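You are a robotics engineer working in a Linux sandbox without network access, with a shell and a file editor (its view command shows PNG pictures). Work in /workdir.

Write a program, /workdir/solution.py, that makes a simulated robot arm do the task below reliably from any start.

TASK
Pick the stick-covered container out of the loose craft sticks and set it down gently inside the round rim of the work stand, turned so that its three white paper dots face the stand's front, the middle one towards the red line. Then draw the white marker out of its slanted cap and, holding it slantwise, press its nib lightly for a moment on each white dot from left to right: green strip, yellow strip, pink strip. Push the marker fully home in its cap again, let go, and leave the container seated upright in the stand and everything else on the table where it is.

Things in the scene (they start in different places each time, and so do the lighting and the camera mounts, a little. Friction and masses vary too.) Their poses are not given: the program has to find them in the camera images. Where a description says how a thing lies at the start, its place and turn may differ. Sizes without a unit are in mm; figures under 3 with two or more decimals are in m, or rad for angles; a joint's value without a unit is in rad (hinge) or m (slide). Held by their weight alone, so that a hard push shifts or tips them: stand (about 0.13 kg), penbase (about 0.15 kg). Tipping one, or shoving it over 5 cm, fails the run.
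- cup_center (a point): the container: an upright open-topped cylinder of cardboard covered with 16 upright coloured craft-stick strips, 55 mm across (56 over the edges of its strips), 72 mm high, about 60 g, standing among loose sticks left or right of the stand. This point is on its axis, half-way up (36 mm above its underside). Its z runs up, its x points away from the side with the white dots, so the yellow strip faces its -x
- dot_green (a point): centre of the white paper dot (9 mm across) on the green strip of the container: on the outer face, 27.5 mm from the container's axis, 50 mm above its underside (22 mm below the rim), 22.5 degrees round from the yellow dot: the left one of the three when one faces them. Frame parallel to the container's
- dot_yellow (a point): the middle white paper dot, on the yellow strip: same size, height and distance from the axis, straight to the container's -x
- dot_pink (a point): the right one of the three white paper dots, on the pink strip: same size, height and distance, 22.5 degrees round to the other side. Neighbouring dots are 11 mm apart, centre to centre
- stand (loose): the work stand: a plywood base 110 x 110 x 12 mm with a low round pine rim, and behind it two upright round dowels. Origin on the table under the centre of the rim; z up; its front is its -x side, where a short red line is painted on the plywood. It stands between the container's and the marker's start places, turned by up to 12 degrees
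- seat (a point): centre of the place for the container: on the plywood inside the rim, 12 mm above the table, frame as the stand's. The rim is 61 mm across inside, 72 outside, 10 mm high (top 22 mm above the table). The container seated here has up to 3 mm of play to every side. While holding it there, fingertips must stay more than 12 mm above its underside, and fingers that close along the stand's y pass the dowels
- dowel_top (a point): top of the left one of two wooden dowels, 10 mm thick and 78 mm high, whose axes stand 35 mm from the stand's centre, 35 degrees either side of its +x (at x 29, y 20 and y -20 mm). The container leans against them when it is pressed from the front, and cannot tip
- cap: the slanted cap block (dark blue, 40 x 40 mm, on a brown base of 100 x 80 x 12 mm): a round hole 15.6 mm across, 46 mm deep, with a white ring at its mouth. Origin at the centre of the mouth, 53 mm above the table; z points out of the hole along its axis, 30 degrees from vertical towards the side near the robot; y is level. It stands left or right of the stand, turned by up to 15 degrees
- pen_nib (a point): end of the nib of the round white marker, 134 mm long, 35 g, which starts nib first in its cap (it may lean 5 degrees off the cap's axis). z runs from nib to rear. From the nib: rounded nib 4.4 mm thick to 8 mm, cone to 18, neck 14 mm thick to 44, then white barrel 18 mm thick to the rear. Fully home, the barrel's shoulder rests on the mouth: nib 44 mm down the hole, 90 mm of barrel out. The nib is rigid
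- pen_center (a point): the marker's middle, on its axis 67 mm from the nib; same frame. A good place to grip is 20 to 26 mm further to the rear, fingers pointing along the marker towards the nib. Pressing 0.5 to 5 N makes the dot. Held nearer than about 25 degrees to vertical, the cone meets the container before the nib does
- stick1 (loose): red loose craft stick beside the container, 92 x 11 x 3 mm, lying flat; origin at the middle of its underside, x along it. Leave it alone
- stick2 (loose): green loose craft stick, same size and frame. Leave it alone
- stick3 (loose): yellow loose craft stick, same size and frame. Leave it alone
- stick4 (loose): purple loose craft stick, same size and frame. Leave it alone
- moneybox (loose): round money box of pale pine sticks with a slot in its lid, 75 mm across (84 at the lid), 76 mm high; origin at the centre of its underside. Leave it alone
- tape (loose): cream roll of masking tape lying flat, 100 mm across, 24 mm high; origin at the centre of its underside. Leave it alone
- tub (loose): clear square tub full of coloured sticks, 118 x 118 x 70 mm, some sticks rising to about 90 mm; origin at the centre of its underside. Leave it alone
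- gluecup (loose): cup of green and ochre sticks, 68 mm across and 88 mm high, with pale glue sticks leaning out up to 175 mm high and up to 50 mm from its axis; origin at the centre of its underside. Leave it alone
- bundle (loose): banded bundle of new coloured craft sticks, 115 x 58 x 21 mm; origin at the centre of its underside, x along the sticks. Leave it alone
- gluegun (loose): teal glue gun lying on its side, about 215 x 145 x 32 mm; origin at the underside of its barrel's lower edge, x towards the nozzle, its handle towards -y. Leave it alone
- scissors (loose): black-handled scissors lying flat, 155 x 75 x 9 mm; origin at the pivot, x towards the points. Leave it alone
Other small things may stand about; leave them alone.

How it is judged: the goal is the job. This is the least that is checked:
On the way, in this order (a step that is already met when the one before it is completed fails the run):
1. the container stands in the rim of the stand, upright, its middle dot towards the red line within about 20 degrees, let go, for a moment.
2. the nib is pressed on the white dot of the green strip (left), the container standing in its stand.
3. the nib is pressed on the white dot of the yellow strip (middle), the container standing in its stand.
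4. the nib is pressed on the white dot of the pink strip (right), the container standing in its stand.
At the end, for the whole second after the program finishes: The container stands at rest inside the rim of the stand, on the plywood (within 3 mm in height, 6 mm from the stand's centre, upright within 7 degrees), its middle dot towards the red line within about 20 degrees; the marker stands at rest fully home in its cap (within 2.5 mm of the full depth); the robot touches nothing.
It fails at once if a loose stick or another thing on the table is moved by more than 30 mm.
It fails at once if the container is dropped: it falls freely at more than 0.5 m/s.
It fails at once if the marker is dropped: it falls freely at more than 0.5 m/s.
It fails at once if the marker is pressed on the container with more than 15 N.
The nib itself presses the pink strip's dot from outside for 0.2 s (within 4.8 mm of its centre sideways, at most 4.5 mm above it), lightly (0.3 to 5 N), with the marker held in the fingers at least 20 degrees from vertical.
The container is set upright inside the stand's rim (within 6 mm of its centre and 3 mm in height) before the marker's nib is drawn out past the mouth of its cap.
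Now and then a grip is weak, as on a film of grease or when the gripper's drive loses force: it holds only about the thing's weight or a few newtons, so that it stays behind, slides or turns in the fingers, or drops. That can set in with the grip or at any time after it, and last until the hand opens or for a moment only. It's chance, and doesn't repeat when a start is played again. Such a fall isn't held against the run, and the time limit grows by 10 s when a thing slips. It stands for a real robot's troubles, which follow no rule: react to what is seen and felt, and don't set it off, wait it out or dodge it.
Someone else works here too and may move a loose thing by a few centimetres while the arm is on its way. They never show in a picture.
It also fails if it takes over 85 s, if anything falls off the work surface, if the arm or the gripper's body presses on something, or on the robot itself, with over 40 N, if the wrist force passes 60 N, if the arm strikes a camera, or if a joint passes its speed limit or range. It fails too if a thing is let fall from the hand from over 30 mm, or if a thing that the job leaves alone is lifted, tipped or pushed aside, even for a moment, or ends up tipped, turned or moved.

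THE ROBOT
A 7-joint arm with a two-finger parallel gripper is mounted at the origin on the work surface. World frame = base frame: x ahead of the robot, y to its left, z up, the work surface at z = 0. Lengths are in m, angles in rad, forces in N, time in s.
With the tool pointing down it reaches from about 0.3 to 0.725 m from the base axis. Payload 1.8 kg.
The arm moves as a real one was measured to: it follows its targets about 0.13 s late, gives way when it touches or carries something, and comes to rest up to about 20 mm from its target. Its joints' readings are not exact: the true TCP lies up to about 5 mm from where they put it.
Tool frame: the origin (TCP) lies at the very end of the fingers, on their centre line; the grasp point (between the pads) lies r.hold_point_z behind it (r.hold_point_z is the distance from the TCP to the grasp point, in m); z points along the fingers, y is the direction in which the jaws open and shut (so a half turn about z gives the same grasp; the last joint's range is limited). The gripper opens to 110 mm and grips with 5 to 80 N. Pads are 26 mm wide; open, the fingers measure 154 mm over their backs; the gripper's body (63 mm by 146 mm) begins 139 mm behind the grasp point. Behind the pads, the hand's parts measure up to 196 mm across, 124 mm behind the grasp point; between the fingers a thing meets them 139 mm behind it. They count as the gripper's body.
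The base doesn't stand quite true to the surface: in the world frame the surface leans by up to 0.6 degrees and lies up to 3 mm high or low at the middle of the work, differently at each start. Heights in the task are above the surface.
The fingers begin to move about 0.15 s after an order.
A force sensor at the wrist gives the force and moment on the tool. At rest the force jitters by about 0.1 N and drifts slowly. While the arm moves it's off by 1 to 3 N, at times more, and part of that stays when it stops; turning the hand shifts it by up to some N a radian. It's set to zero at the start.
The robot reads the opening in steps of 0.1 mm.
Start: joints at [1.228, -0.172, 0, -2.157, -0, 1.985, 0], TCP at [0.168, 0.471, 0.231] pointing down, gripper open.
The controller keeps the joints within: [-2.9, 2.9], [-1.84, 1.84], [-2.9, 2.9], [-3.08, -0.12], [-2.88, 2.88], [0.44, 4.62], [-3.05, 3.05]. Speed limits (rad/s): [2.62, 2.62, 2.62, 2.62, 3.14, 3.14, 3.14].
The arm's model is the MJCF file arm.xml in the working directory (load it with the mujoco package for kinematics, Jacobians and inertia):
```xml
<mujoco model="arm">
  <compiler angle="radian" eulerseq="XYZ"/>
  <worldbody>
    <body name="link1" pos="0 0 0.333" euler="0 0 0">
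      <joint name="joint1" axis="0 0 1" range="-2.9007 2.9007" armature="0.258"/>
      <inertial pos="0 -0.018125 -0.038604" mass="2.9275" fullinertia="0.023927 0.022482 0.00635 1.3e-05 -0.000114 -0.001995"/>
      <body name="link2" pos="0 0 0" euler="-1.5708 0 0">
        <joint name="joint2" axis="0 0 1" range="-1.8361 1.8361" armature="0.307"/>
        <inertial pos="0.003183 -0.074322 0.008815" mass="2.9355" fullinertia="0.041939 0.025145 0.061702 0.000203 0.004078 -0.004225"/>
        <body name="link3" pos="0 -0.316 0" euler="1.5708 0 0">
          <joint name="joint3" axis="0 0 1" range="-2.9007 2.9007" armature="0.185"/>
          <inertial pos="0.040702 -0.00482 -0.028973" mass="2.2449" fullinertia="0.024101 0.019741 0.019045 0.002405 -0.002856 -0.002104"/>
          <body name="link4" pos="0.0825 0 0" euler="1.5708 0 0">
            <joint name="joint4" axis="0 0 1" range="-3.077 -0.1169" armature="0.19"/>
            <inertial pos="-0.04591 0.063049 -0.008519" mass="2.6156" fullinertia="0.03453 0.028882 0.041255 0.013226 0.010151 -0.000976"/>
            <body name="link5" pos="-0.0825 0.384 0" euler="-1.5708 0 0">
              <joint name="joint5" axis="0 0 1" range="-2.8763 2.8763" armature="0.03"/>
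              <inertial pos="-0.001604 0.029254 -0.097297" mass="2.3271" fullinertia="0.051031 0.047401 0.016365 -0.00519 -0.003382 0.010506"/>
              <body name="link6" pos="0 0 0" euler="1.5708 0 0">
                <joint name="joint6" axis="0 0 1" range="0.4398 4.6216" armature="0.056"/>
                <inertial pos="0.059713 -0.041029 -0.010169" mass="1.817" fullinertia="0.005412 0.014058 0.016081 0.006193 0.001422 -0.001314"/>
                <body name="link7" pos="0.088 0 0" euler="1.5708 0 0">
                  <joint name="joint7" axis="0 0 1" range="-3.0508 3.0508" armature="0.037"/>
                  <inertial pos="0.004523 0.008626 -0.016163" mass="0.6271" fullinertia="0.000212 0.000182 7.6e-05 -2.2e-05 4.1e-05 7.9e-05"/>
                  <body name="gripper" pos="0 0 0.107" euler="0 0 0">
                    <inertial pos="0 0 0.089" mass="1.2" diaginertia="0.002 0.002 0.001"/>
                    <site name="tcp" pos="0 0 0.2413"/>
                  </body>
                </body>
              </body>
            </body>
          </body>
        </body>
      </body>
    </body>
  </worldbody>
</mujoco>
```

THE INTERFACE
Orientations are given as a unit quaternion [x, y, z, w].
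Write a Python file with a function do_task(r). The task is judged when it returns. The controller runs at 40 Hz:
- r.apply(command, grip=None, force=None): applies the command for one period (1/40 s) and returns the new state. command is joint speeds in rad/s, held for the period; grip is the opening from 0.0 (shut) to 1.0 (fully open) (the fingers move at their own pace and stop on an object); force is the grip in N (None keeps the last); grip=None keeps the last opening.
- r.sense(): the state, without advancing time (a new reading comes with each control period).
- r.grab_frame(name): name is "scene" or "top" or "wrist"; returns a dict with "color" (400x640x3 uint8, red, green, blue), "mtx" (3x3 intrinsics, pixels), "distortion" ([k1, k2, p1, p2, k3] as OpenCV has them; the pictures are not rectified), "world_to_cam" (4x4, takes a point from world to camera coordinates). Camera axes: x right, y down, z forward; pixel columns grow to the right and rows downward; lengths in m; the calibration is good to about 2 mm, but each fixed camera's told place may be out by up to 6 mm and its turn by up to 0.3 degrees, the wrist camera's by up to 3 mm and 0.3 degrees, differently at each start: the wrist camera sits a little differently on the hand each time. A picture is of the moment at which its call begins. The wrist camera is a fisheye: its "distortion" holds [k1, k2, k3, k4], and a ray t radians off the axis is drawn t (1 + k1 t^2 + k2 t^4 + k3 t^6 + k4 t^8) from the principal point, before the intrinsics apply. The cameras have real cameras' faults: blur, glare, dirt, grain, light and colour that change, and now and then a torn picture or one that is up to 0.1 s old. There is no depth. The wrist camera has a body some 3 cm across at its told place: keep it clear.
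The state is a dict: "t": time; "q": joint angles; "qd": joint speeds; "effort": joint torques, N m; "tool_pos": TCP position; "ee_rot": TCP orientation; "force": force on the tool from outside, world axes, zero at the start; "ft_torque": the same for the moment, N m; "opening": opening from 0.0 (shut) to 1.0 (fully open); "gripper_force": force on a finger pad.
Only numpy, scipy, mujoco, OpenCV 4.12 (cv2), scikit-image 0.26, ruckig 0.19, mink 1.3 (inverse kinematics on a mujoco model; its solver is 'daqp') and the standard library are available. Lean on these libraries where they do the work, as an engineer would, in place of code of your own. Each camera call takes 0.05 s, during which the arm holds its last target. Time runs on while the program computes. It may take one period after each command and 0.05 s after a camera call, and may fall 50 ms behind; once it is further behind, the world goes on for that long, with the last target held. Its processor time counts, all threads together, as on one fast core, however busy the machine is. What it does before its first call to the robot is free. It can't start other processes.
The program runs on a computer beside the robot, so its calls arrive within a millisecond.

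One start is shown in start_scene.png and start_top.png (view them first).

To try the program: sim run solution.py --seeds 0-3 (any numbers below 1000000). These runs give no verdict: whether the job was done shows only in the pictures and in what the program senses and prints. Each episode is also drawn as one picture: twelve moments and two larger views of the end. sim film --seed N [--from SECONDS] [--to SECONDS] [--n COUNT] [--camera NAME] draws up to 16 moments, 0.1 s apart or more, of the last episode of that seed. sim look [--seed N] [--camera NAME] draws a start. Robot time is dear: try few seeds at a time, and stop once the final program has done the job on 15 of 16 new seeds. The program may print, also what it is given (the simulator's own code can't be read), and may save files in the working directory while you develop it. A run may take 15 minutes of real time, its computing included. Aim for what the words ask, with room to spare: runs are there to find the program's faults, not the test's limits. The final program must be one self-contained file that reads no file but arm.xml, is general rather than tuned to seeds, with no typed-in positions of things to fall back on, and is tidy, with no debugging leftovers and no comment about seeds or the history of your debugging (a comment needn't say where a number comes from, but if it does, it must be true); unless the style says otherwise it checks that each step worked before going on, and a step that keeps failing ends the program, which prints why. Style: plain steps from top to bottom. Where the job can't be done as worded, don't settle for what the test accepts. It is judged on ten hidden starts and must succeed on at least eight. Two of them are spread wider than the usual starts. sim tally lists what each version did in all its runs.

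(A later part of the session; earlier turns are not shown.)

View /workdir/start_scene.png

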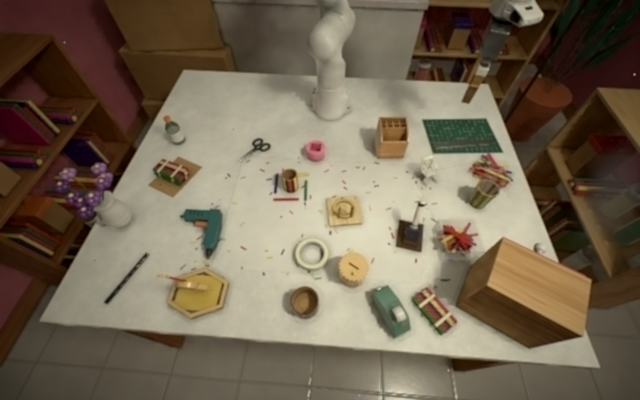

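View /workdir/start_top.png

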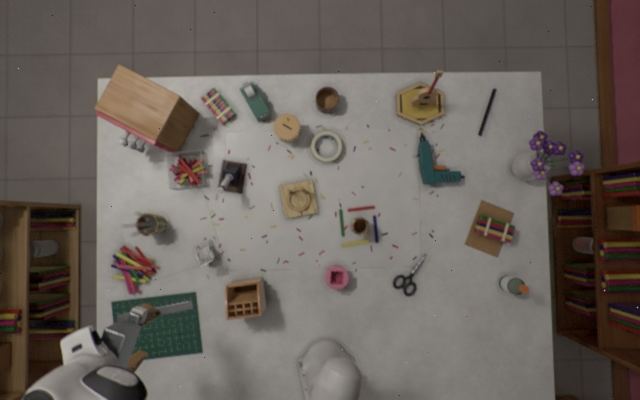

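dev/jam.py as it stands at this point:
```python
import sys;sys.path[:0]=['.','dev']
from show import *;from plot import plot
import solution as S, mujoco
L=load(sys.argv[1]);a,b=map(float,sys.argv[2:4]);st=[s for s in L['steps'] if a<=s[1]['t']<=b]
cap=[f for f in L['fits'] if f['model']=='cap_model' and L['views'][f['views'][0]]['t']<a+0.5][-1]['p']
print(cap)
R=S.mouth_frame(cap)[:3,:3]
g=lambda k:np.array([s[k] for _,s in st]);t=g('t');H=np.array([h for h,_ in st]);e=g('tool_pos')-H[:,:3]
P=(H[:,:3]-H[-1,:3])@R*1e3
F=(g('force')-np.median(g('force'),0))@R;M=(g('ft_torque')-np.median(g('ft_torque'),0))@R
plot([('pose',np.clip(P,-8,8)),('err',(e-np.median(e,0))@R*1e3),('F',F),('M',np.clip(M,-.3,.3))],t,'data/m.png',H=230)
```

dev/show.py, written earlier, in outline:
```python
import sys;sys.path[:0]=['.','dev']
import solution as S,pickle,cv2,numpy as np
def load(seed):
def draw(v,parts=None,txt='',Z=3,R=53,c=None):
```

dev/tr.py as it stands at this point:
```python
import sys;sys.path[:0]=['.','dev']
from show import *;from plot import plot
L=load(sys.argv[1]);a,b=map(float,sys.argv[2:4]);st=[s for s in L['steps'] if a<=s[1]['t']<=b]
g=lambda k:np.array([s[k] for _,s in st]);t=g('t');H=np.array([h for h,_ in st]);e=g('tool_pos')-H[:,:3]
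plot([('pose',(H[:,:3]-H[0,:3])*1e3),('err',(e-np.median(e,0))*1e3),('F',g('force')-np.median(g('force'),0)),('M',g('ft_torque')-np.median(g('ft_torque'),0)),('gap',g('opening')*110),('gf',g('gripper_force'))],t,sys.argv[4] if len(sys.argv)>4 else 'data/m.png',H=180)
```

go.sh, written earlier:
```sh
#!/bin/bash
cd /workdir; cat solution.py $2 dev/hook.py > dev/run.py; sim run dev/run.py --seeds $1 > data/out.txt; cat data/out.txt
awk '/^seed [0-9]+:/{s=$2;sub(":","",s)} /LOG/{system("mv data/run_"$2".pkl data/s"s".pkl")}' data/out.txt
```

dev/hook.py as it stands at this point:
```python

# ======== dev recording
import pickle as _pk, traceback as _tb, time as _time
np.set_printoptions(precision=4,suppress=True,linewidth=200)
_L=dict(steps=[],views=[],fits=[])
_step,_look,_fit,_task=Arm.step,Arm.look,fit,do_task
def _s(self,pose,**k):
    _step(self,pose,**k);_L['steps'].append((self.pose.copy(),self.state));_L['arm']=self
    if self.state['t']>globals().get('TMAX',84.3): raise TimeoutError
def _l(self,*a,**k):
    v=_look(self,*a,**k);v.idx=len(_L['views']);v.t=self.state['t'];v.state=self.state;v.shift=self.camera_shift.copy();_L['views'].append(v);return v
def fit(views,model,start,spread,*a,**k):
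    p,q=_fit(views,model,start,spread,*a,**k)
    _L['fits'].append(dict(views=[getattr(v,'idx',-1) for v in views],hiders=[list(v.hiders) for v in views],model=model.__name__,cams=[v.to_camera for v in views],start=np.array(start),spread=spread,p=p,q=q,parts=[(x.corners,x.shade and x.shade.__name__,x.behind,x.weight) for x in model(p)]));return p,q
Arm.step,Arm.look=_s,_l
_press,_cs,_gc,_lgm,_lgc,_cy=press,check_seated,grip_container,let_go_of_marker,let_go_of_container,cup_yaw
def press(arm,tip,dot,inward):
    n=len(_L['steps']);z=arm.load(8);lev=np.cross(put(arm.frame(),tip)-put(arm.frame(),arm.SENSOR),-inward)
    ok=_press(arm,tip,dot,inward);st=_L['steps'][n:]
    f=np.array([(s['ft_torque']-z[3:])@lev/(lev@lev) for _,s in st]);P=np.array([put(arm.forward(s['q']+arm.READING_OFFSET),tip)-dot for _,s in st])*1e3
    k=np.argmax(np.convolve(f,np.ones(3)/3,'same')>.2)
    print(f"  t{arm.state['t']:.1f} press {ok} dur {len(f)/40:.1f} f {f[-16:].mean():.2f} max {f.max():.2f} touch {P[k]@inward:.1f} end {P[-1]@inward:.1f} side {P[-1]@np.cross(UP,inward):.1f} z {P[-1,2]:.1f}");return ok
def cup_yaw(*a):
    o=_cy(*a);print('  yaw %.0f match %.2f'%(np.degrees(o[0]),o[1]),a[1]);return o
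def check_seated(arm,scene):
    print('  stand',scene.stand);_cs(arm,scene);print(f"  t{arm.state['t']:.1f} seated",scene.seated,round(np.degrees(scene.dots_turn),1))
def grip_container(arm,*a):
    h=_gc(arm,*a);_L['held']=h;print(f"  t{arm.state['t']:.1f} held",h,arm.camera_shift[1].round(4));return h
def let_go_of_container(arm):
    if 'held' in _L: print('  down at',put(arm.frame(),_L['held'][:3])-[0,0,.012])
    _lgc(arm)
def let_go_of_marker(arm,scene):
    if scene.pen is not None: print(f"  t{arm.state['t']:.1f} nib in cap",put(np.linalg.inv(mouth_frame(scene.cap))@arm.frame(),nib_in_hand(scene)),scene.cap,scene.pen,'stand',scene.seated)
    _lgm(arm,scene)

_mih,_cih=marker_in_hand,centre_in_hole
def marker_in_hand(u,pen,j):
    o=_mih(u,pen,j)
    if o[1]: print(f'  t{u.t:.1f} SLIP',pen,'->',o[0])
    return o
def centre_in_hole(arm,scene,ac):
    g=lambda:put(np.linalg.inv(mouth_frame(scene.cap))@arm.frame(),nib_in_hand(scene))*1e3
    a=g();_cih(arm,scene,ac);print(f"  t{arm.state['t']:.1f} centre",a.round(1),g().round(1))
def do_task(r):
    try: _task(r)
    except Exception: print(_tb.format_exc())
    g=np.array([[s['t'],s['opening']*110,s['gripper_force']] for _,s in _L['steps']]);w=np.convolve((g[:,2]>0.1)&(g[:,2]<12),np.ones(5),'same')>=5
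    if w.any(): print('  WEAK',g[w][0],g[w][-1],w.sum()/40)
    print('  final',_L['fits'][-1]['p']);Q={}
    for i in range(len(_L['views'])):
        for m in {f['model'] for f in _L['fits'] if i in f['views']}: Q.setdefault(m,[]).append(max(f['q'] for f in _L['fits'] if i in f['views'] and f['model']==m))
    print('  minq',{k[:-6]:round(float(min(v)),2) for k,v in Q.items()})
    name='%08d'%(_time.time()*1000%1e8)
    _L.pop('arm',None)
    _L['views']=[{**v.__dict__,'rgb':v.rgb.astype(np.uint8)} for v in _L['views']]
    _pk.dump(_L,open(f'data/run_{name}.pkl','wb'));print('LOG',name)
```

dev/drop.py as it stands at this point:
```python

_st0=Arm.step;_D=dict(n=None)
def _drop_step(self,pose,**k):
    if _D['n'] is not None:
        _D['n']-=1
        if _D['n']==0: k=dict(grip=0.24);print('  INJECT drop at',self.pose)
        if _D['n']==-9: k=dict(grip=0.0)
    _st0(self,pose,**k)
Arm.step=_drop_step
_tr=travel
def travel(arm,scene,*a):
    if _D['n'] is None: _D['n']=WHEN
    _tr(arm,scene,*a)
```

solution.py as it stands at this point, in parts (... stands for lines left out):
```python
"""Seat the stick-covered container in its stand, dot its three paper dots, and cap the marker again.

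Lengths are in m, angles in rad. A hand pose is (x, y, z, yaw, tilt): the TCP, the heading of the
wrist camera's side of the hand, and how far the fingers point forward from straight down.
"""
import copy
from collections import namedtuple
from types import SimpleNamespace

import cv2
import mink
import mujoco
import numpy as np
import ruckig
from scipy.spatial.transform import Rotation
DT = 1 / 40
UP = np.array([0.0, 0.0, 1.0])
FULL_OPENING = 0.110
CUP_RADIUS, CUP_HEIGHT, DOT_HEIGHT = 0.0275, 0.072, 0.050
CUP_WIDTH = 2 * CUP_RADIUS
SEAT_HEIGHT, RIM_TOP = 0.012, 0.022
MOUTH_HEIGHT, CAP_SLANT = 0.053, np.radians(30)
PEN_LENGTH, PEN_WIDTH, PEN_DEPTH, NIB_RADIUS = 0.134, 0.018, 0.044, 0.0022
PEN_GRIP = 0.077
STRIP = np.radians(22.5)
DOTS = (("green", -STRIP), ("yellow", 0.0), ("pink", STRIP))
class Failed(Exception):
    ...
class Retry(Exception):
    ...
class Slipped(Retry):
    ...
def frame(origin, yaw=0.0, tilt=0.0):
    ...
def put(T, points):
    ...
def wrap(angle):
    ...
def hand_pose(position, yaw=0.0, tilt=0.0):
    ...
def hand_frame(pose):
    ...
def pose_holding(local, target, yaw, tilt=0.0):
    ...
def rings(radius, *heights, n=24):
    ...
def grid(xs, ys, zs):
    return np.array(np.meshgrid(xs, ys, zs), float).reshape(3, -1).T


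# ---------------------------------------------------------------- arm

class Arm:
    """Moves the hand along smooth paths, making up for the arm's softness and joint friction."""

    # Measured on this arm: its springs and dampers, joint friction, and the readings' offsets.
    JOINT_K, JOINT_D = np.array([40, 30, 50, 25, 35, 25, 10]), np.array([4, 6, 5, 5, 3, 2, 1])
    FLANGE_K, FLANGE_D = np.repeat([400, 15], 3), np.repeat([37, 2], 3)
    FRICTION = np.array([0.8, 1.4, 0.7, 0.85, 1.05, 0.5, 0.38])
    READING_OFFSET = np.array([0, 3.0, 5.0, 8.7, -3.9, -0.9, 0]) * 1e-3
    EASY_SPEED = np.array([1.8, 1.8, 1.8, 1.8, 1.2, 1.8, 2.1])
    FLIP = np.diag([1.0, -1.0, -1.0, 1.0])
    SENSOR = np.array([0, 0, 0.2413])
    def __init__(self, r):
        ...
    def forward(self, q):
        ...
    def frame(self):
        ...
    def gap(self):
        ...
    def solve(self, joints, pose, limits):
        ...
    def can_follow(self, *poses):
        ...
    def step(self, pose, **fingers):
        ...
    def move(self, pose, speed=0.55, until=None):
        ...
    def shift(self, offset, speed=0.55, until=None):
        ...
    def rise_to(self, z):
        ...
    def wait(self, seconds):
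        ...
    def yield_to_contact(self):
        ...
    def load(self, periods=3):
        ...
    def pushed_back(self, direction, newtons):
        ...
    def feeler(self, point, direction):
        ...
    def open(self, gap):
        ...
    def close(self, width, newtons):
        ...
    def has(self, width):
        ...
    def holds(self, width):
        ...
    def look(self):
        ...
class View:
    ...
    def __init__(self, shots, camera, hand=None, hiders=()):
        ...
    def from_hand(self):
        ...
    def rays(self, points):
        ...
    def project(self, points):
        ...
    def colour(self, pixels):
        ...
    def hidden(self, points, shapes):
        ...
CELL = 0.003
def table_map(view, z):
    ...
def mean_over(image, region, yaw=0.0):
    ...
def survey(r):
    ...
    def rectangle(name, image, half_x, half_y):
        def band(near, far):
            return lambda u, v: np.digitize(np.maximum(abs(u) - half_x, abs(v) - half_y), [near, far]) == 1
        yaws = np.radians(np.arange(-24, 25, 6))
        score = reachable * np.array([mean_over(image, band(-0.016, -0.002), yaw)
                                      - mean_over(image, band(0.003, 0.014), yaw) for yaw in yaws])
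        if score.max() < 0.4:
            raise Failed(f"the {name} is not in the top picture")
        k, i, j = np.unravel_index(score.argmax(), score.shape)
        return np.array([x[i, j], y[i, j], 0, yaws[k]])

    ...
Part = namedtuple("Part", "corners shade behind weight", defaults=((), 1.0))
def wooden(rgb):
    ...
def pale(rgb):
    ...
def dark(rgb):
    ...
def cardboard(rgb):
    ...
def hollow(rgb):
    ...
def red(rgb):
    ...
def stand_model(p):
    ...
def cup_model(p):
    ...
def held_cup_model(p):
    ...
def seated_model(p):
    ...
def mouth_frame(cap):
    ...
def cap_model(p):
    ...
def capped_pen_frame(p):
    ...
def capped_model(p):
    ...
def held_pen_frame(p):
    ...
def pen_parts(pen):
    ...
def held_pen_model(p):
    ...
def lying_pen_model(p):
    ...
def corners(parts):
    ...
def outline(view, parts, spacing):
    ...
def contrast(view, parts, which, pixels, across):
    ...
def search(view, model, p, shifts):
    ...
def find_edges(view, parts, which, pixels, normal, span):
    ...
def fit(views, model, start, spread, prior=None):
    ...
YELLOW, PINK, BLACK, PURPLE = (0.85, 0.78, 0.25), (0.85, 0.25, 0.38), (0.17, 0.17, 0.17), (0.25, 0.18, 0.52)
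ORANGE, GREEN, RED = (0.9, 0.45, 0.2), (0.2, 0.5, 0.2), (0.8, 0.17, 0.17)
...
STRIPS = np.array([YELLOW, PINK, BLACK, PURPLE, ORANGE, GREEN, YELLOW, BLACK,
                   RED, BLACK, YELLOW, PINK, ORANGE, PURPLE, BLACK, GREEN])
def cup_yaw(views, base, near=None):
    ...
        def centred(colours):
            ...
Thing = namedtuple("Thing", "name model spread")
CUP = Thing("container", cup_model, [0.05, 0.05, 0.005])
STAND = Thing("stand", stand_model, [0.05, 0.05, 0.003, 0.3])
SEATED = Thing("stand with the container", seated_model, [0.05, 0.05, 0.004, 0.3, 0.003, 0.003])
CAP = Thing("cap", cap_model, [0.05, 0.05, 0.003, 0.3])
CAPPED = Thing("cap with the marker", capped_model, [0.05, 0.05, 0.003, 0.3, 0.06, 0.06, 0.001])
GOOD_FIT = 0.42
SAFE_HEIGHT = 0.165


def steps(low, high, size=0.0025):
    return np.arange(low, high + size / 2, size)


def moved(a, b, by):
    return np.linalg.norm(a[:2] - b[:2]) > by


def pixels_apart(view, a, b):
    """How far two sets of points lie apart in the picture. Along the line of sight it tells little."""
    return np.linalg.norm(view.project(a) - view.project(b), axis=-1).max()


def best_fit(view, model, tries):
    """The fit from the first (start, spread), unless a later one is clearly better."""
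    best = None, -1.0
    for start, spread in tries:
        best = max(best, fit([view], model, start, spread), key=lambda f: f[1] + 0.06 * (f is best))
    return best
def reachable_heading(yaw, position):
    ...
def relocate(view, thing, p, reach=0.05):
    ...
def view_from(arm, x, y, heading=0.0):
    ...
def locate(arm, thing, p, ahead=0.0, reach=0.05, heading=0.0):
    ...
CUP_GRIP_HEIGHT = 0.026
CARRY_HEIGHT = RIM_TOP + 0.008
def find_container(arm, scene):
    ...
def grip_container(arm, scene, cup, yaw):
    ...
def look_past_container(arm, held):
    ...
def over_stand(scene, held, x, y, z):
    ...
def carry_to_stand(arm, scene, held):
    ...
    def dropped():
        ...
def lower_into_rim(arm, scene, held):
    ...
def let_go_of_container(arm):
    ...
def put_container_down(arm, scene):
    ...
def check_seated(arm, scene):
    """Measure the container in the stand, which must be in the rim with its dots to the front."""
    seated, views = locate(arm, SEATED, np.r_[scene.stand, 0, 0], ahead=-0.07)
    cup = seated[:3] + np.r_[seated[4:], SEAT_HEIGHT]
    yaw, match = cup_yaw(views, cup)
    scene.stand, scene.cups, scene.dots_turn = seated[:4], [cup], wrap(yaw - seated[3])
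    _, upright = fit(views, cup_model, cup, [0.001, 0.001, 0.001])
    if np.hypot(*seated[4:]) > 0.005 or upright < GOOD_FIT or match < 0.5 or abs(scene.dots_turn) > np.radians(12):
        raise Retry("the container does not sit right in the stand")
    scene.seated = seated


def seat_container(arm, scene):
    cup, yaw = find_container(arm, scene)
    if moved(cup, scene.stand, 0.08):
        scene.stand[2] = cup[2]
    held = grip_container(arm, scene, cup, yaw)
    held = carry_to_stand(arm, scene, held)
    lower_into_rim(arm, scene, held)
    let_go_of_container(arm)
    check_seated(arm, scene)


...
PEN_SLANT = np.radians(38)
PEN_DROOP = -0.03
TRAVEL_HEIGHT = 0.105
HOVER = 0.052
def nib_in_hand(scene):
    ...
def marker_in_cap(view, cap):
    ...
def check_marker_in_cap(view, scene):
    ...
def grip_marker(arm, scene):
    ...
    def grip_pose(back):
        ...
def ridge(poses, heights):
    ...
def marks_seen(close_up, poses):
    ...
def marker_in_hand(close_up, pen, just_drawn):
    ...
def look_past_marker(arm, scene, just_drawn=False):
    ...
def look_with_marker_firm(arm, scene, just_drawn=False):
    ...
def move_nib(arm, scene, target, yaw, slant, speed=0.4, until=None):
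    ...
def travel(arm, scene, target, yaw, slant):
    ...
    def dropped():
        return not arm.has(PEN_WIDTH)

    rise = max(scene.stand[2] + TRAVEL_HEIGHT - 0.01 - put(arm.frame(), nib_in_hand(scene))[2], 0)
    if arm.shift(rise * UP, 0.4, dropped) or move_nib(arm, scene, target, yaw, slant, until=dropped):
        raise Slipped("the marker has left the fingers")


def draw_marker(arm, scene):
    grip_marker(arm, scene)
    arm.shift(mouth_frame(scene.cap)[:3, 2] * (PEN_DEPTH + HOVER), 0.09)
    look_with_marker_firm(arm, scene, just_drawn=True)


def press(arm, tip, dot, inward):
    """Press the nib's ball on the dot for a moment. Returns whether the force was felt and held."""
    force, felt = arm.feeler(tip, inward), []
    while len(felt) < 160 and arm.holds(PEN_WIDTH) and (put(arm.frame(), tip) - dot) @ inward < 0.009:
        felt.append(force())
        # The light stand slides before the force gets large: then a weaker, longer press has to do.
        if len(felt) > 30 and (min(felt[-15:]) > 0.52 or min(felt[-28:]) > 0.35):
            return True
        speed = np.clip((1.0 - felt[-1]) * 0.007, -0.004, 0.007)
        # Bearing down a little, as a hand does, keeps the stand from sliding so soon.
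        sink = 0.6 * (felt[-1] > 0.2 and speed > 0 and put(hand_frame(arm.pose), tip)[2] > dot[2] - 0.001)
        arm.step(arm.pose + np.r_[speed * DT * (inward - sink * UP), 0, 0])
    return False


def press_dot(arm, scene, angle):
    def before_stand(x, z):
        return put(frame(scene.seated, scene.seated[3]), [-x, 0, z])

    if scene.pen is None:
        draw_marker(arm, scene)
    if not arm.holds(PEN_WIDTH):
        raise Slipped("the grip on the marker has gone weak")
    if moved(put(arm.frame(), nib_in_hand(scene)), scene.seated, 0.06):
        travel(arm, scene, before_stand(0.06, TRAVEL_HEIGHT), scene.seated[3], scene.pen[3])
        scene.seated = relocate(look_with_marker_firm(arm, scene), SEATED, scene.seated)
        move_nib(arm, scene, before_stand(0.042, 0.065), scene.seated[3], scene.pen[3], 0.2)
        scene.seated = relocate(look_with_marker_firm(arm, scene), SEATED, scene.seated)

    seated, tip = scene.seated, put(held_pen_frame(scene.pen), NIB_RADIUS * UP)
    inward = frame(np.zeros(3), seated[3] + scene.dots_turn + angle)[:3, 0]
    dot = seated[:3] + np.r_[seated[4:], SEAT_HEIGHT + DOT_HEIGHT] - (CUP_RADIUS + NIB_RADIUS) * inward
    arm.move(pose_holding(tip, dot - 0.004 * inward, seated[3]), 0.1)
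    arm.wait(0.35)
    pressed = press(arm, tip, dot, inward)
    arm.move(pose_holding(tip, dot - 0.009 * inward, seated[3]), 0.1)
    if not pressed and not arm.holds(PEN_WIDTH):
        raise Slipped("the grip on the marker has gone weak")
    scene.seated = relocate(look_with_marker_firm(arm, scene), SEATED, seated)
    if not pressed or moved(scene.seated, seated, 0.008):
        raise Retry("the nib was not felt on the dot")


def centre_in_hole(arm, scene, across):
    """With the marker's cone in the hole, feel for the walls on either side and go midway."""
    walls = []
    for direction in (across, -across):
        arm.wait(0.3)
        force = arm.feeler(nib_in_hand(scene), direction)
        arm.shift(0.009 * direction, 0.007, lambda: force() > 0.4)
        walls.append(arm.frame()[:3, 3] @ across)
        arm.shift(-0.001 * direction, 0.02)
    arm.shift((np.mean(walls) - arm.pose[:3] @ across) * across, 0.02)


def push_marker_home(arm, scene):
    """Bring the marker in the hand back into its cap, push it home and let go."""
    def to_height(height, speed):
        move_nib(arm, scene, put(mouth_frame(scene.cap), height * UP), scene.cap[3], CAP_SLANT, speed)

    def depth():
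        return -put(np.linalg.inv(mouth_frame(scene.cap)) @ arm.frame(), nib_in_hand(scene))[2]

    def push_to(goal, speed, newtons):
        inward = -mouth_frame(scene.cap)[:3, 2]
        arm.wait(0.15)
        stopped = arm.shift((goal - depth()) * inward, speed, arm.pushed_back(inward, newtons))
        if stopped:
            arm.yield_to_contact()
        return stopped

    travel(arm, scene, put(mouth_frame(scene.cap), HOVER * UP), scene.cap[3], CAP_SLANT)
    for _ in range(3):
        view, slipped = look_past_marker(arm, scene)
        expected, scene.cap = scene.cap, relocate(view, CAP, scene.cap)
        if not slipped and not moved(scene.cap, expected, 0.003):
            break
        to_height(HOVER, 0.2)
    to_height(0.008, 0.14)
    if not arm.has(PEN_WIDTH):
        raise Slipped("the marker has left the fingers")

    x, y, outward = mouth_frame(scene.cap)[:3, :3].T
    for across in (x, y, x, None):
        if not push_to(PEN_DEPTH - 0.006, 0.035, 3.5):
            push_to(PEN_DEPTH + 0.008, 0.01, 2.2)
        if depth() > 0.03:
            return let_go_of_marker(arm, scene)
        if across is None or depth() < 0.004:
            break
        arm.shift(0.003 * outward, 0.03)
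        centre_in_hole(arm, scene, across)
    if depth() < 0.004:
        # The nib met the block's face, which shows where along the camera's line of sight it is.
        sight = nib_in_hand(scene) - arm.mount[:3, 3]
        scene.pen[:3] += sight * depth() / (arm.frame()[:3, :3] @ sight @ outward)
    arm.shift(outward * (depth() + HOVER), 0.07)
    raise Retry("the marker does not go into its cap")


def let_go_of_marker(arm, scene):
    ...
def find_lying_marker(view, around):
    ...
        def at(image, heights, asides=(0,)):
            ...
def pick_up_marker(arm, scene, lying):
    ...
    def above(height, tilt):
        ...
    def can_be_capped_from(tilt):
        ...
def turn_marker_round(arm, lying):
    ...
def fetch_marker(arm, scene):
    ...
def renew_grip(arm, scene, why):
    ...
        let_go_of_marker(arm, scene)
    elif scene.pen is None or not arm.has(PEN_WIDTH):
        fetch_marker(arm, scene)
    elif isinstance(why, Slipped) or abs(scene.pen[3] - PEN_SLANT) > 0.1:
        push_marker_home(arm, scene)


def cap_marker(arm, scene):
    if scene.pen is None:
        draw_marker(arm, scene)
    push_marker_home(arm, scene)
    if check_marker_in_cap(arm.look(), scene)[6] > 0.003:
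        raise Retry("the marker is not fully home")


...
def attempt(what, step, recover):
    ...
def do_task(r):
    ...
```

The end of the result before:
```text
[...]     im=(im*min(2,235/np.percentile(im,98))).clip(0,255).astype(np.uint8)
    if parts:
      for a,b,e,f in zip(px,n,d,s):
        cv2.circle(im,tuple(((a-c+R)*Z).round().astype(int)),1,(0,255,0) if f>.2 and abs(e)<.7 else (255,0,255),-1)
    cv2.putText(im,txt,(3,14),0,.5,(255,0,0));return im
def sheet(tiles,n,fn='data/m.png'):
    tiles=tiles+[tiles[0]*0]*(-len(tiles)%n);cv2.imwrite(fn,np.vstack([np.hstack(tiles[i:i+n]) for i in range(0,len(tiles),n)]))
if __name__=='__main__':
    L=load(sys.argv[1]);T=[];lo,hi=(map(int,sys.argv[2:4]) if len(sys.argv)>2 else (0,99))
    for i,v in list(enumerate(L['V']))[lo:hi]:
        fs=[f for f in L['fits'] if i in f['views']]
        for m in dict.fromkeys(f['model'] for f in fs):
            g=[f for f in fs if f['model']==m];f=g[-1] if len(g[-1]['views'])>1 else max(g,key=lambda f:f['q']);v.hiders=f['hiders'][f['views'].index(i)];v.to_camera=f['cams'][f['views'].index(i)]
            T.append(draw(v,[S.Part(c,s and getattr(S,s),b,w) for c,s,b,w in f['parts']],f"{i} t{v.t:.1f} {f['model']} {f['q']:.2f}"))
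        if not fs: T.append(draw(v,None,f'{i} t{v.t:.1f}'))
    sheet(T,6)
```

```bash
cd /workdir && python dev/jam.py 11 55 67
```

View /workdir/data/m.png

```text
[ 0.5205 -0.2999 -0.0049  0.0118]
```

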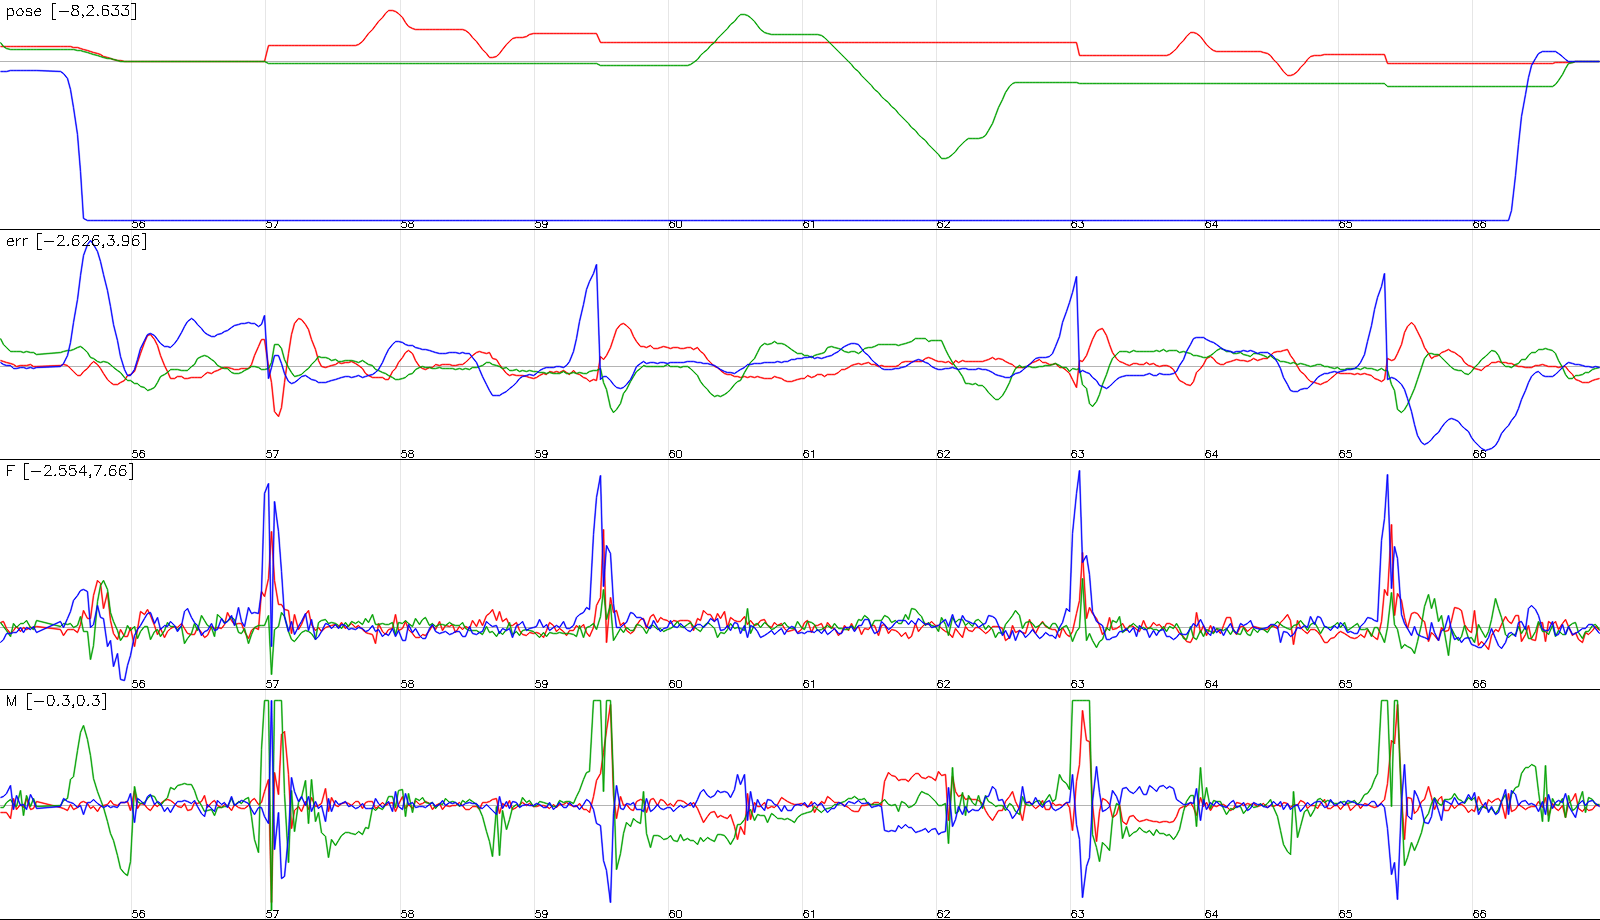

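```bash
cd /workdir && python - <<'E'
import sys;sys.path[:0]=['.','dev']
from show import *
import glob
for s in list(range(0,11)):
    try: L=load(s)
    except Exception as e: print(s,e);continue
    print(s,len(L['V']))
    for f in L['fits']:
        if f['model']=='capped_model' and f['spread'][6]>0.002 : print('   ',f['views'],round(L['V'][f['views'][0]].t,1),f['p'],round(f['q'],2))
E
```

```text
0 25
1 23
    [22] 44.1 [ 0.621   0.2012 -0.0029  0.0255  0.0044 -0.0298 -0.0004] 0.74
2 23
    [22] 43.9 [ 0.5289  0.2214 -0.0021 -0.175   0.0437 -0.0941  0.0008] 0.73
3 23
    [22] 45.0 [ 0.4381  0.1633 -0.0037  0.0093  0.006  -0.0624  0.0002] 0.72
4 24
    [23] 50.4 [ 0.5065 -0.2743 -0.001   0.0141 -0.0002 -0.0254 -0.0007] 0.61
5 23
    [22] 47.4 [ 0.6146 -0.2099 -0.0059 -0.1268  0.0083 -0.0747  0.0002] 0.74
6 30
    [29] 63.7 [ 0.6144 -0.2439  0.0015  0.1743  0.0098 -0.0322 -0.0004] 0.68
7 30
    [29] 61.2 [ 0.5136  0.1991  0.0006 -0.1058 -0.0108 -0.0576  0.0001] 0.75
8 23
    [22] 51.2 [ 0.456  -0.2463 -0.0016 -0.1168 -0.0157 -0.0956  0.0008] 0.72
9 23
    [22] 47.4 [ 0.5975 -0.1788 -0.0017 -0.2079 -0.0173 -0.057  -0.0001] 0.63
10 23
```

```bash
cd /workdir && cp solution.py dev/v4.py && python - <<'E'
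exec(open('dev/ed.py').read())
between('def centre_in_hole','def push_marker_home','''def centre_in_hole(arm, scene, across):
    """With the marker's cone loose in the hole, feel for the walls on either side and go midway."""
    arm.wait(0.35)
    walls, force = [], arm.feeler(nib_in_hand(scene), across)
    for side in (1, -1):
        arm.shift(-side * 0.002 * len(walls) * -across, 0.02)
        arm.shift(side * 0.012 * across, 0.01, lambda: side * force() > 0.25)
        walls.append(arm.frame()[:3, 3] @ across)
    arm.shift((np.mean(walls) - arm.pose[:3] @ across) * across, 0.04)


'''.replace("        arm.shift(-side * 0.002 * len(walls) * -across, 0.02)\n",""))
rep("        arm.shift(0.003 * outward, 0.03)\n","        arm.shift(min(0.008, depth() - 0.004) * outward, 0.05)\n")
save()
E
cat > dev/jamtest.py <<'E'

_t0=do_task;_cm=cap_marker
def cap_marker(arm,scene):
    _cm(arm,scene)
    global look_past_marker
    lp=look_past_marker
    for off in OFFS:
        look_past_marker=lp
        draw_marker(arm,scene)
        scene.pen=scene.pen+off;print('OFFSET',off)
        look_past_marker=lambda a,s,*k:(lambda v:(v.hiders.extend([put(v.hand, part.corners) for part in held_pen_model(s.pen)[1:4:2]]),(v,False))[1])(a.look())
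        _cm(arm,scene)
E
(echo "OFFS=[[0.004,0,0,0],[-0.003,0.002,0,0]]"; cat dev/jamtest.py) > dev/x.py; dev/go.sh 12 dev/x.py
```

```text
seed 12: ran (85.75 s, 0.92 s of it while the program computed)
  peaks (forces smoothed over 0.04 s; joint_speed as a share of its limit): {'wrist_N': 5.83, 'joint_speed': 0.68}
  printed:
      yaw 149 match 0.87 [ 0.5941 -0.194   0.0031]
    The grip is weak: gripping again.
      t9.9 held [-0.0001  0.     -0.0262 -0.0022 -0.0064] -0.0007
      down at [0.632  0.0482 0.0022]
      stand [ 0.6319  0.048   0.0026 -0.1286]
      yaw -7 match 0.93 [0.631  0.0479 0.0147]
      t20.5 seated [ 0.6317  0.0478  0.0027 -0.1216 -0.0007  0.0001] -0.0
      t29.5 SLIP [-0.0007 -0.0001  0.0181  0.6613] -> [-0.0007 -0.0002  0.013   0.6371]
    pressing the green dot: the marker has slipped
      t34.1 nib in cap [ 0.0002  0.0001 -0.0458] [0.6243 0.2326 0.0008 0.0245] [-0.0007 -0.0002  0.013   0.6371] stand [ 0.6317  0.0478  0.0027 -0.1216 -0.0007  0.0001]
    pressing the green dot: the grip on the marker has gone weak
      t44.0 nib in cap [ 0.0003  0.0003 -0.0454] [0.6266 0.2331 0.0007 0.0272] [-0.0005 -0.      0.0184  0.6587] stand [ 0.6317  0.0478  0.0027 -0.1216 -0.0007  0.0001]
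      t54.7 press True dur 1.3 f 0.74 max 0.93 touch 0.2 end 1.9 side -0.1 z -1.0
      t57.7 press True dur 1.2 f 0.76 max 0.94 touch 0.8 end 1.7 side 0.1 z -0.6
      t60.8 press True dur 1.3 f 0.75 max 0.87 touch 0.9 end 2.2 side 0.1 z -0.9
      t66.8 nib in cap [ 0.0005  0.0002 -0.0455] [0.6284 0.2332 0.0007 0.022 ] [-0.0007  0.0001  0.0182  0.6629] stand [ 0.6325  0.0476  0.0027 -0.124  -0.     -0.0003]
    OFFSET [0.004, 0, 0, 0]
      t78.7 centre [  1.    0.6 -13.7] [  3.1   0.8 -12.1]
      t80.8 nib in cap [ 0.0034  0.0007 -0.0475] [0.6302 0.2332 0.0007 0.0248] [0.0035 0.0001 0.0185 0.6533] stand [ 0.6325  0.0476  0.0027 -0.124  -0.     -0.0003]
    Traceback (most recent call last):
      File "/workdir/dev/run.py", line 1289, in do_task
        try: _task(r)
             ~~~~~^^^
      File "/workdir/dev/run.py", line 1228, in do_task
        attempt("capping the marker", lambda: cap_marker(arm, scene), lambda why: renew_grip(arm, scene, why))
        ~~~~~~~^^^^^^^^^^^^^^^^^^^^^^^^^^^^^^^^^^^^^^^^^^^^^^^^^^^^^^^^^^^^^^^^^^^^^^^^^^^^^^^^^^^^^^^^^^^^^^^
      File "/workdir/dev/run.py", line 1208, in attempt
        return step()
      File "/workdir/dev/run.py", line 1228, in <lambda>
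        attempt("capping the marker", lambda: cap_marker(arm, scene), lambda why: renew_grip(arm, scene, why))
                                              ~~~~~~~~~~^^^^^^^^^^^^
      File "/workdir/dev/run.py", line 1241, in cap_marker
        draw_marker(arm,scene)
        ~~~~~~~~~~~^^^^^^^^^^^
      File "/workdir/dev/run.py", line 975, in draw_marker
        grip_marker(arm, scene)
        ~~~~~~~~~~~^^^^^^^^^^^^
      File "/workdir/dev/run.py", line 889, in grip_marker
        capped = relocate(arm.look(), CAPPED, capped)
                          ~~~~~~~~^^
      File "/workdir/dev/run.py", line 1255, in _l
        v=_look(self,*a,**k);v.idx=len(_L['views']);v.t=self.state['t'];v.state=self.state;v.shift=self.camera_shift.copy();_L['views'].append(v);return v
      File "/workdir/dev/run.py", line 256, in look
        self.wait(0.175)
        ~~~~~~~~~^^^^^^^
      File "/workdir/dev/run.py", line 208, in wait
        self.step(self.pose)
        ~~~~~~~~~^^^^^^^^^^^
      File "/workdir/dev/run.py", line 1253, in _s
        if self.state['t']>globals().get('TMAX',84.3): raise TimeoutError
                                                       ^^^^^^^^^^^^^^^^^^
    TimeoutError
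    
      WEAK [ 8.5083 54.4087  3.6725] [ 8.6083 54.4087  3.1027] 0.125
      final [ 0.6313  0.2342  0.0007  0.017   0.027  -0.0608  0.0001]
      minq {'cup': 0.66, 'held_cup': 0.67, 'stand': 0.97, 'seated': 0.87, 'capped': 0.64, 'cap': 0.79, 'held_pen': 0.77}
    LOG 22715072
seed 12 drawn, picture: /workdir/pics/film_29_12.png
1 run
```

```bash
cd /workdir && python dev/tr.py 12 24 48
```

View /workdir/data/m.png

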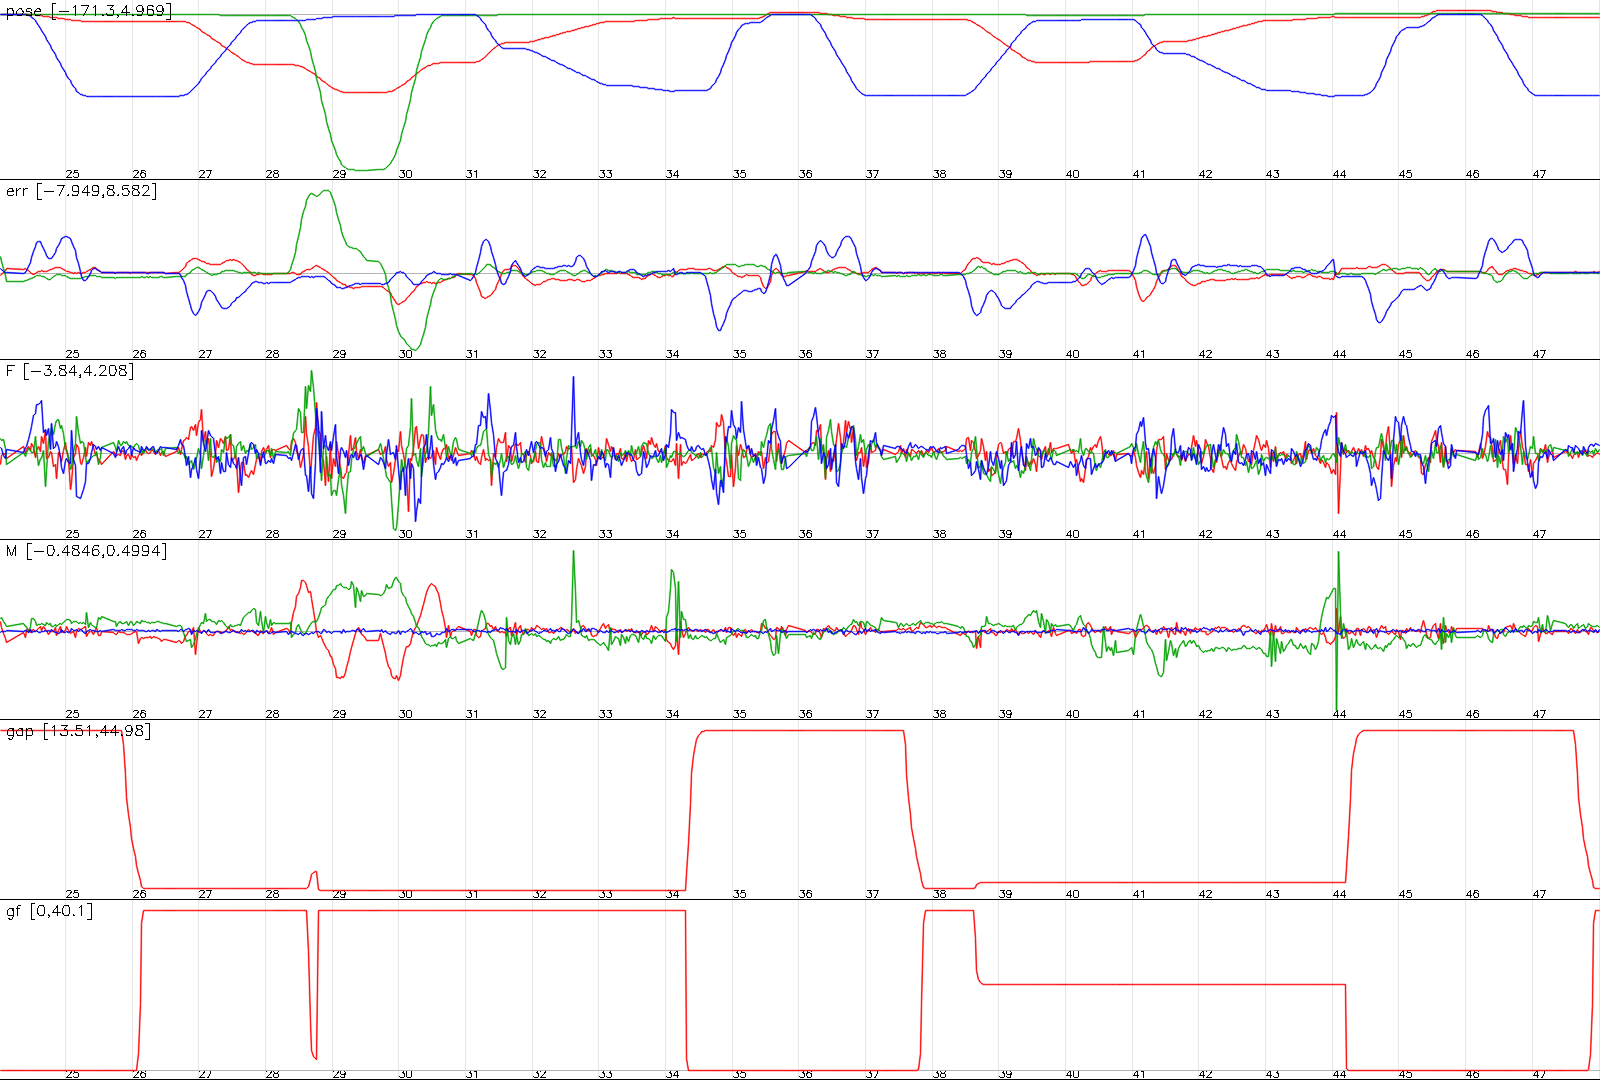

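```bash
cd /workdir && ls dev data | head -120; awk 'length>120{print FILENAME": "FNR": "length}' solution.py; python -m pyflakes solution.py 2>&1 | head
```

View /workdir/pics/film_29_12.png

```text
data:
m.png
m2.png
out.txt
probe0.pkl
probe1.pkl
probe2_472_-256.pkl
probe2_526_-262.pkl
probe2_529_-139.pkl
s0.pkl
s1.pkl
s10.pkl
s11.pkl
s12.pkl
s2.pkl
s3.pkl
s4.pkl
s5.pkl
s6.pkl
s7.pkl
s8.pkl
s9.pkl
s900.pkl
s910.pkl
s911.pkl
top

dev:
a1.py
a2.py
arm.py
ba.py
ba2.py
ba3.py
ctl.py
drop.py
ed.py
fit.py
go.sh
hook.py
jam.py
jamtest.py
kin.py
plot.py
probe0.py
probe1.py
probe2.py
run.py
show.py
show1.py
t_fit.py
t_fit2.py
t_hand.py
t_ly.py
t_ly2.py
t_pen.py
t_pen2.py
t_prof.py
t_ruck.py
t_slip.py
t_top.py
touch.py
tr.py
tune.py
v3.py
v4.py
vis.py
x.py
solution.py: 1219: 122
```

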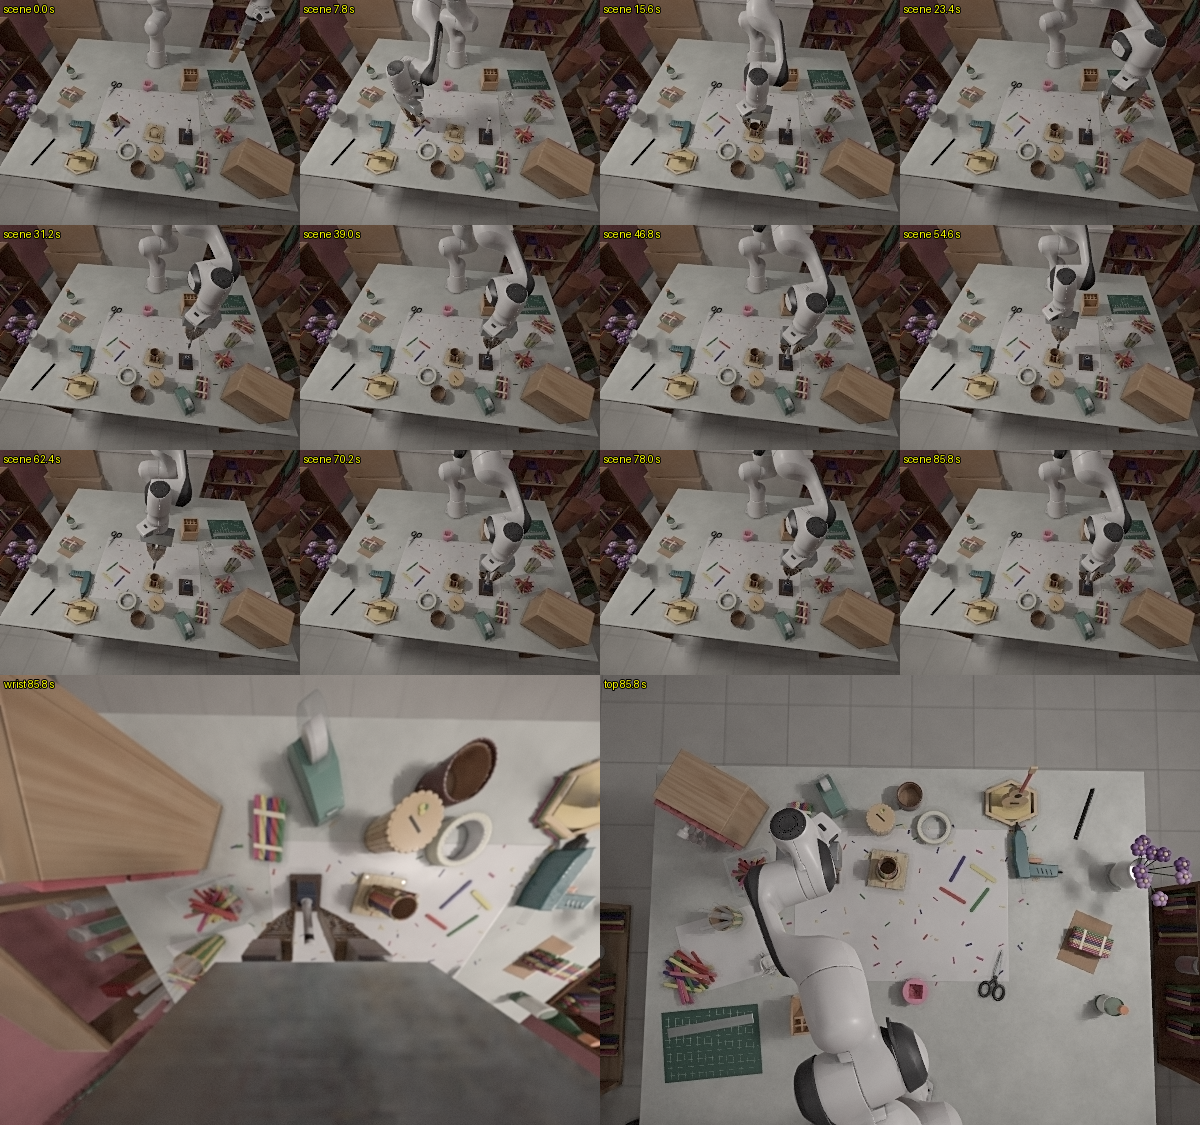

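```bash
cd /workdir && python - <<'E'
exec(open('dev/ed.py').read())
rep("    # Measured on this arm: its springs and dampers, joint friction, and the readings' offsets.\n",
    "    # A model of the arm: its springs and dampers, its joint friction, and its readings' offsets.\n")
rep('''raise Failed(f"the {name} is not in the top picture")''','''raise Retry(f"the {name} is not in the top picture")''')
rep('''    scene.seated = seated


def seat_container''','''    scene.seated = seated
    print(f"The container stands {1000 * np.hypot(*seated[4:]):.1f} mm from the stand's centre, "
          f"its middle dot {np.degrees(scene.dots_turn):.0f} degrees from the red line.")


def seat_container''')
rep('''"""Press the nib's ball on the dot for a moment. Returns whether the force was felt and held."""''',
    '''"""Press the nib's ball on the dot for a moment. Returns the force that was held, 0 if none was."""''')
rep('''min(felt[-28:]) > 0.35):
            return True''','''min(felt[-28:]) > 0.35):
            return np.mean(felt[-15:])''')
rep('''(inward - sink * UP), 0, 0])
    return False


def press_dot(arm, scene, angle):''','''(inward - sink * UP), 0, 0])
    return 0.0


def press_dot(arm, scene, colour, angle):
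    """Press the dot at this angle from the middle one, first drawing the marker if it is in its cap."""''')
rep('''        raise Retry("the nib was not felt on the dot")
''','''        raise Retry("the nib was not felt on the dot")
    print(f"Pressed the {colour} strip's dot with {pressed:.2f} N.")
''')
rep('''    if check_marker_in_cap(arm.look(), scene)[6] > 0.003:
        raise Retry("the marker is not fully home")
''','''    short_of_home = check_marker_in_cap(arm.look(), scene)[6]
    if short_of_home > 0.0025:
        raise Retry("the marker is not fully home")
    print(f"The marker is home in its cap, seen {1000 * abs(short_of_home):.1f} mm from the full depth.")
''')
between('def do_task(r):',None,'''def do_task(r):
    arm = Arm(r)
    try:
        stand, cap, cups = attempt("surveying the table", lambda: survey(r), lambda why: arm.wait(0.5))
        scene = Scene(stand, cap, cups)
        arm.move(hand_pose([0.33, 0.30, 0.22], 0.6))  # swing in high, clear of the things at the side

        attempt("seating the container", lambda: seat_container(arm, scene),
                lambda why: put_container_down(arm, scene))
        for colour, angle in DOTS:
            attempt(f"pressing the {colour} dot", lambda: press_dot(arm, scene, colour, angle),
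                    lambda why: renew_grip(arm, scene, why))
        attempt("capping the marker", lambda: cap_marker(arm, scene), lambda why: renew_grip(arm, scene, why))
        print("Done.")
    except Failed as why:
        print(f"Stopped: {why}.")
''')
rep("from types import SimpleNamespace\n","from dataclasses import dataclass\n")
rep('''SAFE_HEIGHT = 0.165

''','''SAFE_HEIGHT = 0.165


@dataclass
class Scene:
    """What is known of the things so far."""
    stand: np.ndarray            # pose as in stand_model
    cap: np.ndarray              # pose as in cap_model
    cups: list                   # places where the container may stand, the likeliest first
    cap_measured: bool = False   # whether the wrist camera has measured the cap
    seated: np.ndarray = None    # pose as in seated_model, once the container is in the stand
    dots_turn: float = 0.0       # the seated container's yaw from the stand's
    pen: np.ndarray = None       # pose as in held_pen_model, while the marker is in the hand
    lying: np.ndarray = None     # where to look for the marker, if it has fallen

''')
rep("    for across in (x, y, x, None):\n","    for across in (x, y, x, None):  # where the marker catches, centre it in this direction and push again\n")
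rep("def draw_marker(arm, scene):\n",'def draw_marker(arm, scene):\n    """Grip the marker and draw it out along the cap\'s axis."""\n')
rep("def cap_marker(arm, scene):\n",'def cap_marker(arm, scene):\n    """Push the marker home, let go of it, and look that it is all the way in."""\n')
rep("def seat_container(arm, scene):\n",'def seat_container(arm, scene):\n    """Take the container from where it stands and leave it in the rim, its dots to the front."""\n')
save()
E
sed -i 's/print(f"  t{arm.state\[.t.\]:.1f} press {ok}/print(f"  t{arm.state['"'"'t'"'"']:.1f} press {ok:.2f}/' dev/hook.py
cat > dev/cdrop.py <<'E'

_st0=Arm.step;_D=dict(n=None)
def _drop_step(self,pose,**k):
    if _D['n'] is not None:
        _D['n']-=1
        if _D['n']==0: k=dict(grip=0.51);print('  INJECT drop at',self.pose)
        if _D['n']==-LEN: k=dict(grip=0.0)
    _st0(self,pose,**k)
Arm.step=_drop_step
_cts=carry_to_stand
def carry_to_stand(arm,scene,*a):
    if _D['n'] is None: _D['n']=WHEN
    return _cts(arm,scene,*a)
def press_dot(*a): raise Failed('test over')
E
(echo "WHEN=105;LEN=8;TMAX=50"; cat dev/cdrop.py) > dev/x.py; dev/go.sh 12 dev/x.py
```

```text
seed 12: ran (30.37 s, 0.27 s of it while the program computed)
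  peaks (forces smoothed over 0.04 s; joint_speed as a share of its limit): {'wrist_N': 4.53, 'joint_speed': 0.68}
  printed:
      yaw 149 match 0.86 [ 0.5942 -0.1942  0.0026]
      t8.6 held [-0.0001  0.     -0.0261 -0.0023 -0.0106] -0.0006
      INJECT drop at [ 0.5594 -0.0532  0.0587  0.0157  0.0023]
    seating the container: the container is sliding out of the fingers
      down at [ 0.558  -0.0472  0.0204]
      yaw -12 match 0.92 [ 0.5525 -0.0465  0.0021]
      t19.8 held [-0.      0.     -0.0263  0.     -0.0081] -0.0004
      down at [0.6319 0.0484 0.0021]
      stand [ 0.6317  0.0483  0.0024 -0.1262]
      yaw -7 match 0.89 [0.6315 0.0479 0.0139]
    The container stands 0.7 mm from the stand's centre, its middle dot 0 degrees from the red line.
      t28.8 seated [ 0.6321  0.0475  0.0019 -0.1276 -0.0006  0.0004] 0.3
    Stopped: test over.
      final [0.6314 0.048  0.0138]
      minq {'cup': 0.62, 'held_cup': 0.56, 'stand': 0.97, 'seated': 0.84}
    LOG 22891384
seed 12 drawn, picture: /workdir/pics/film_30_12.png
1 run
```

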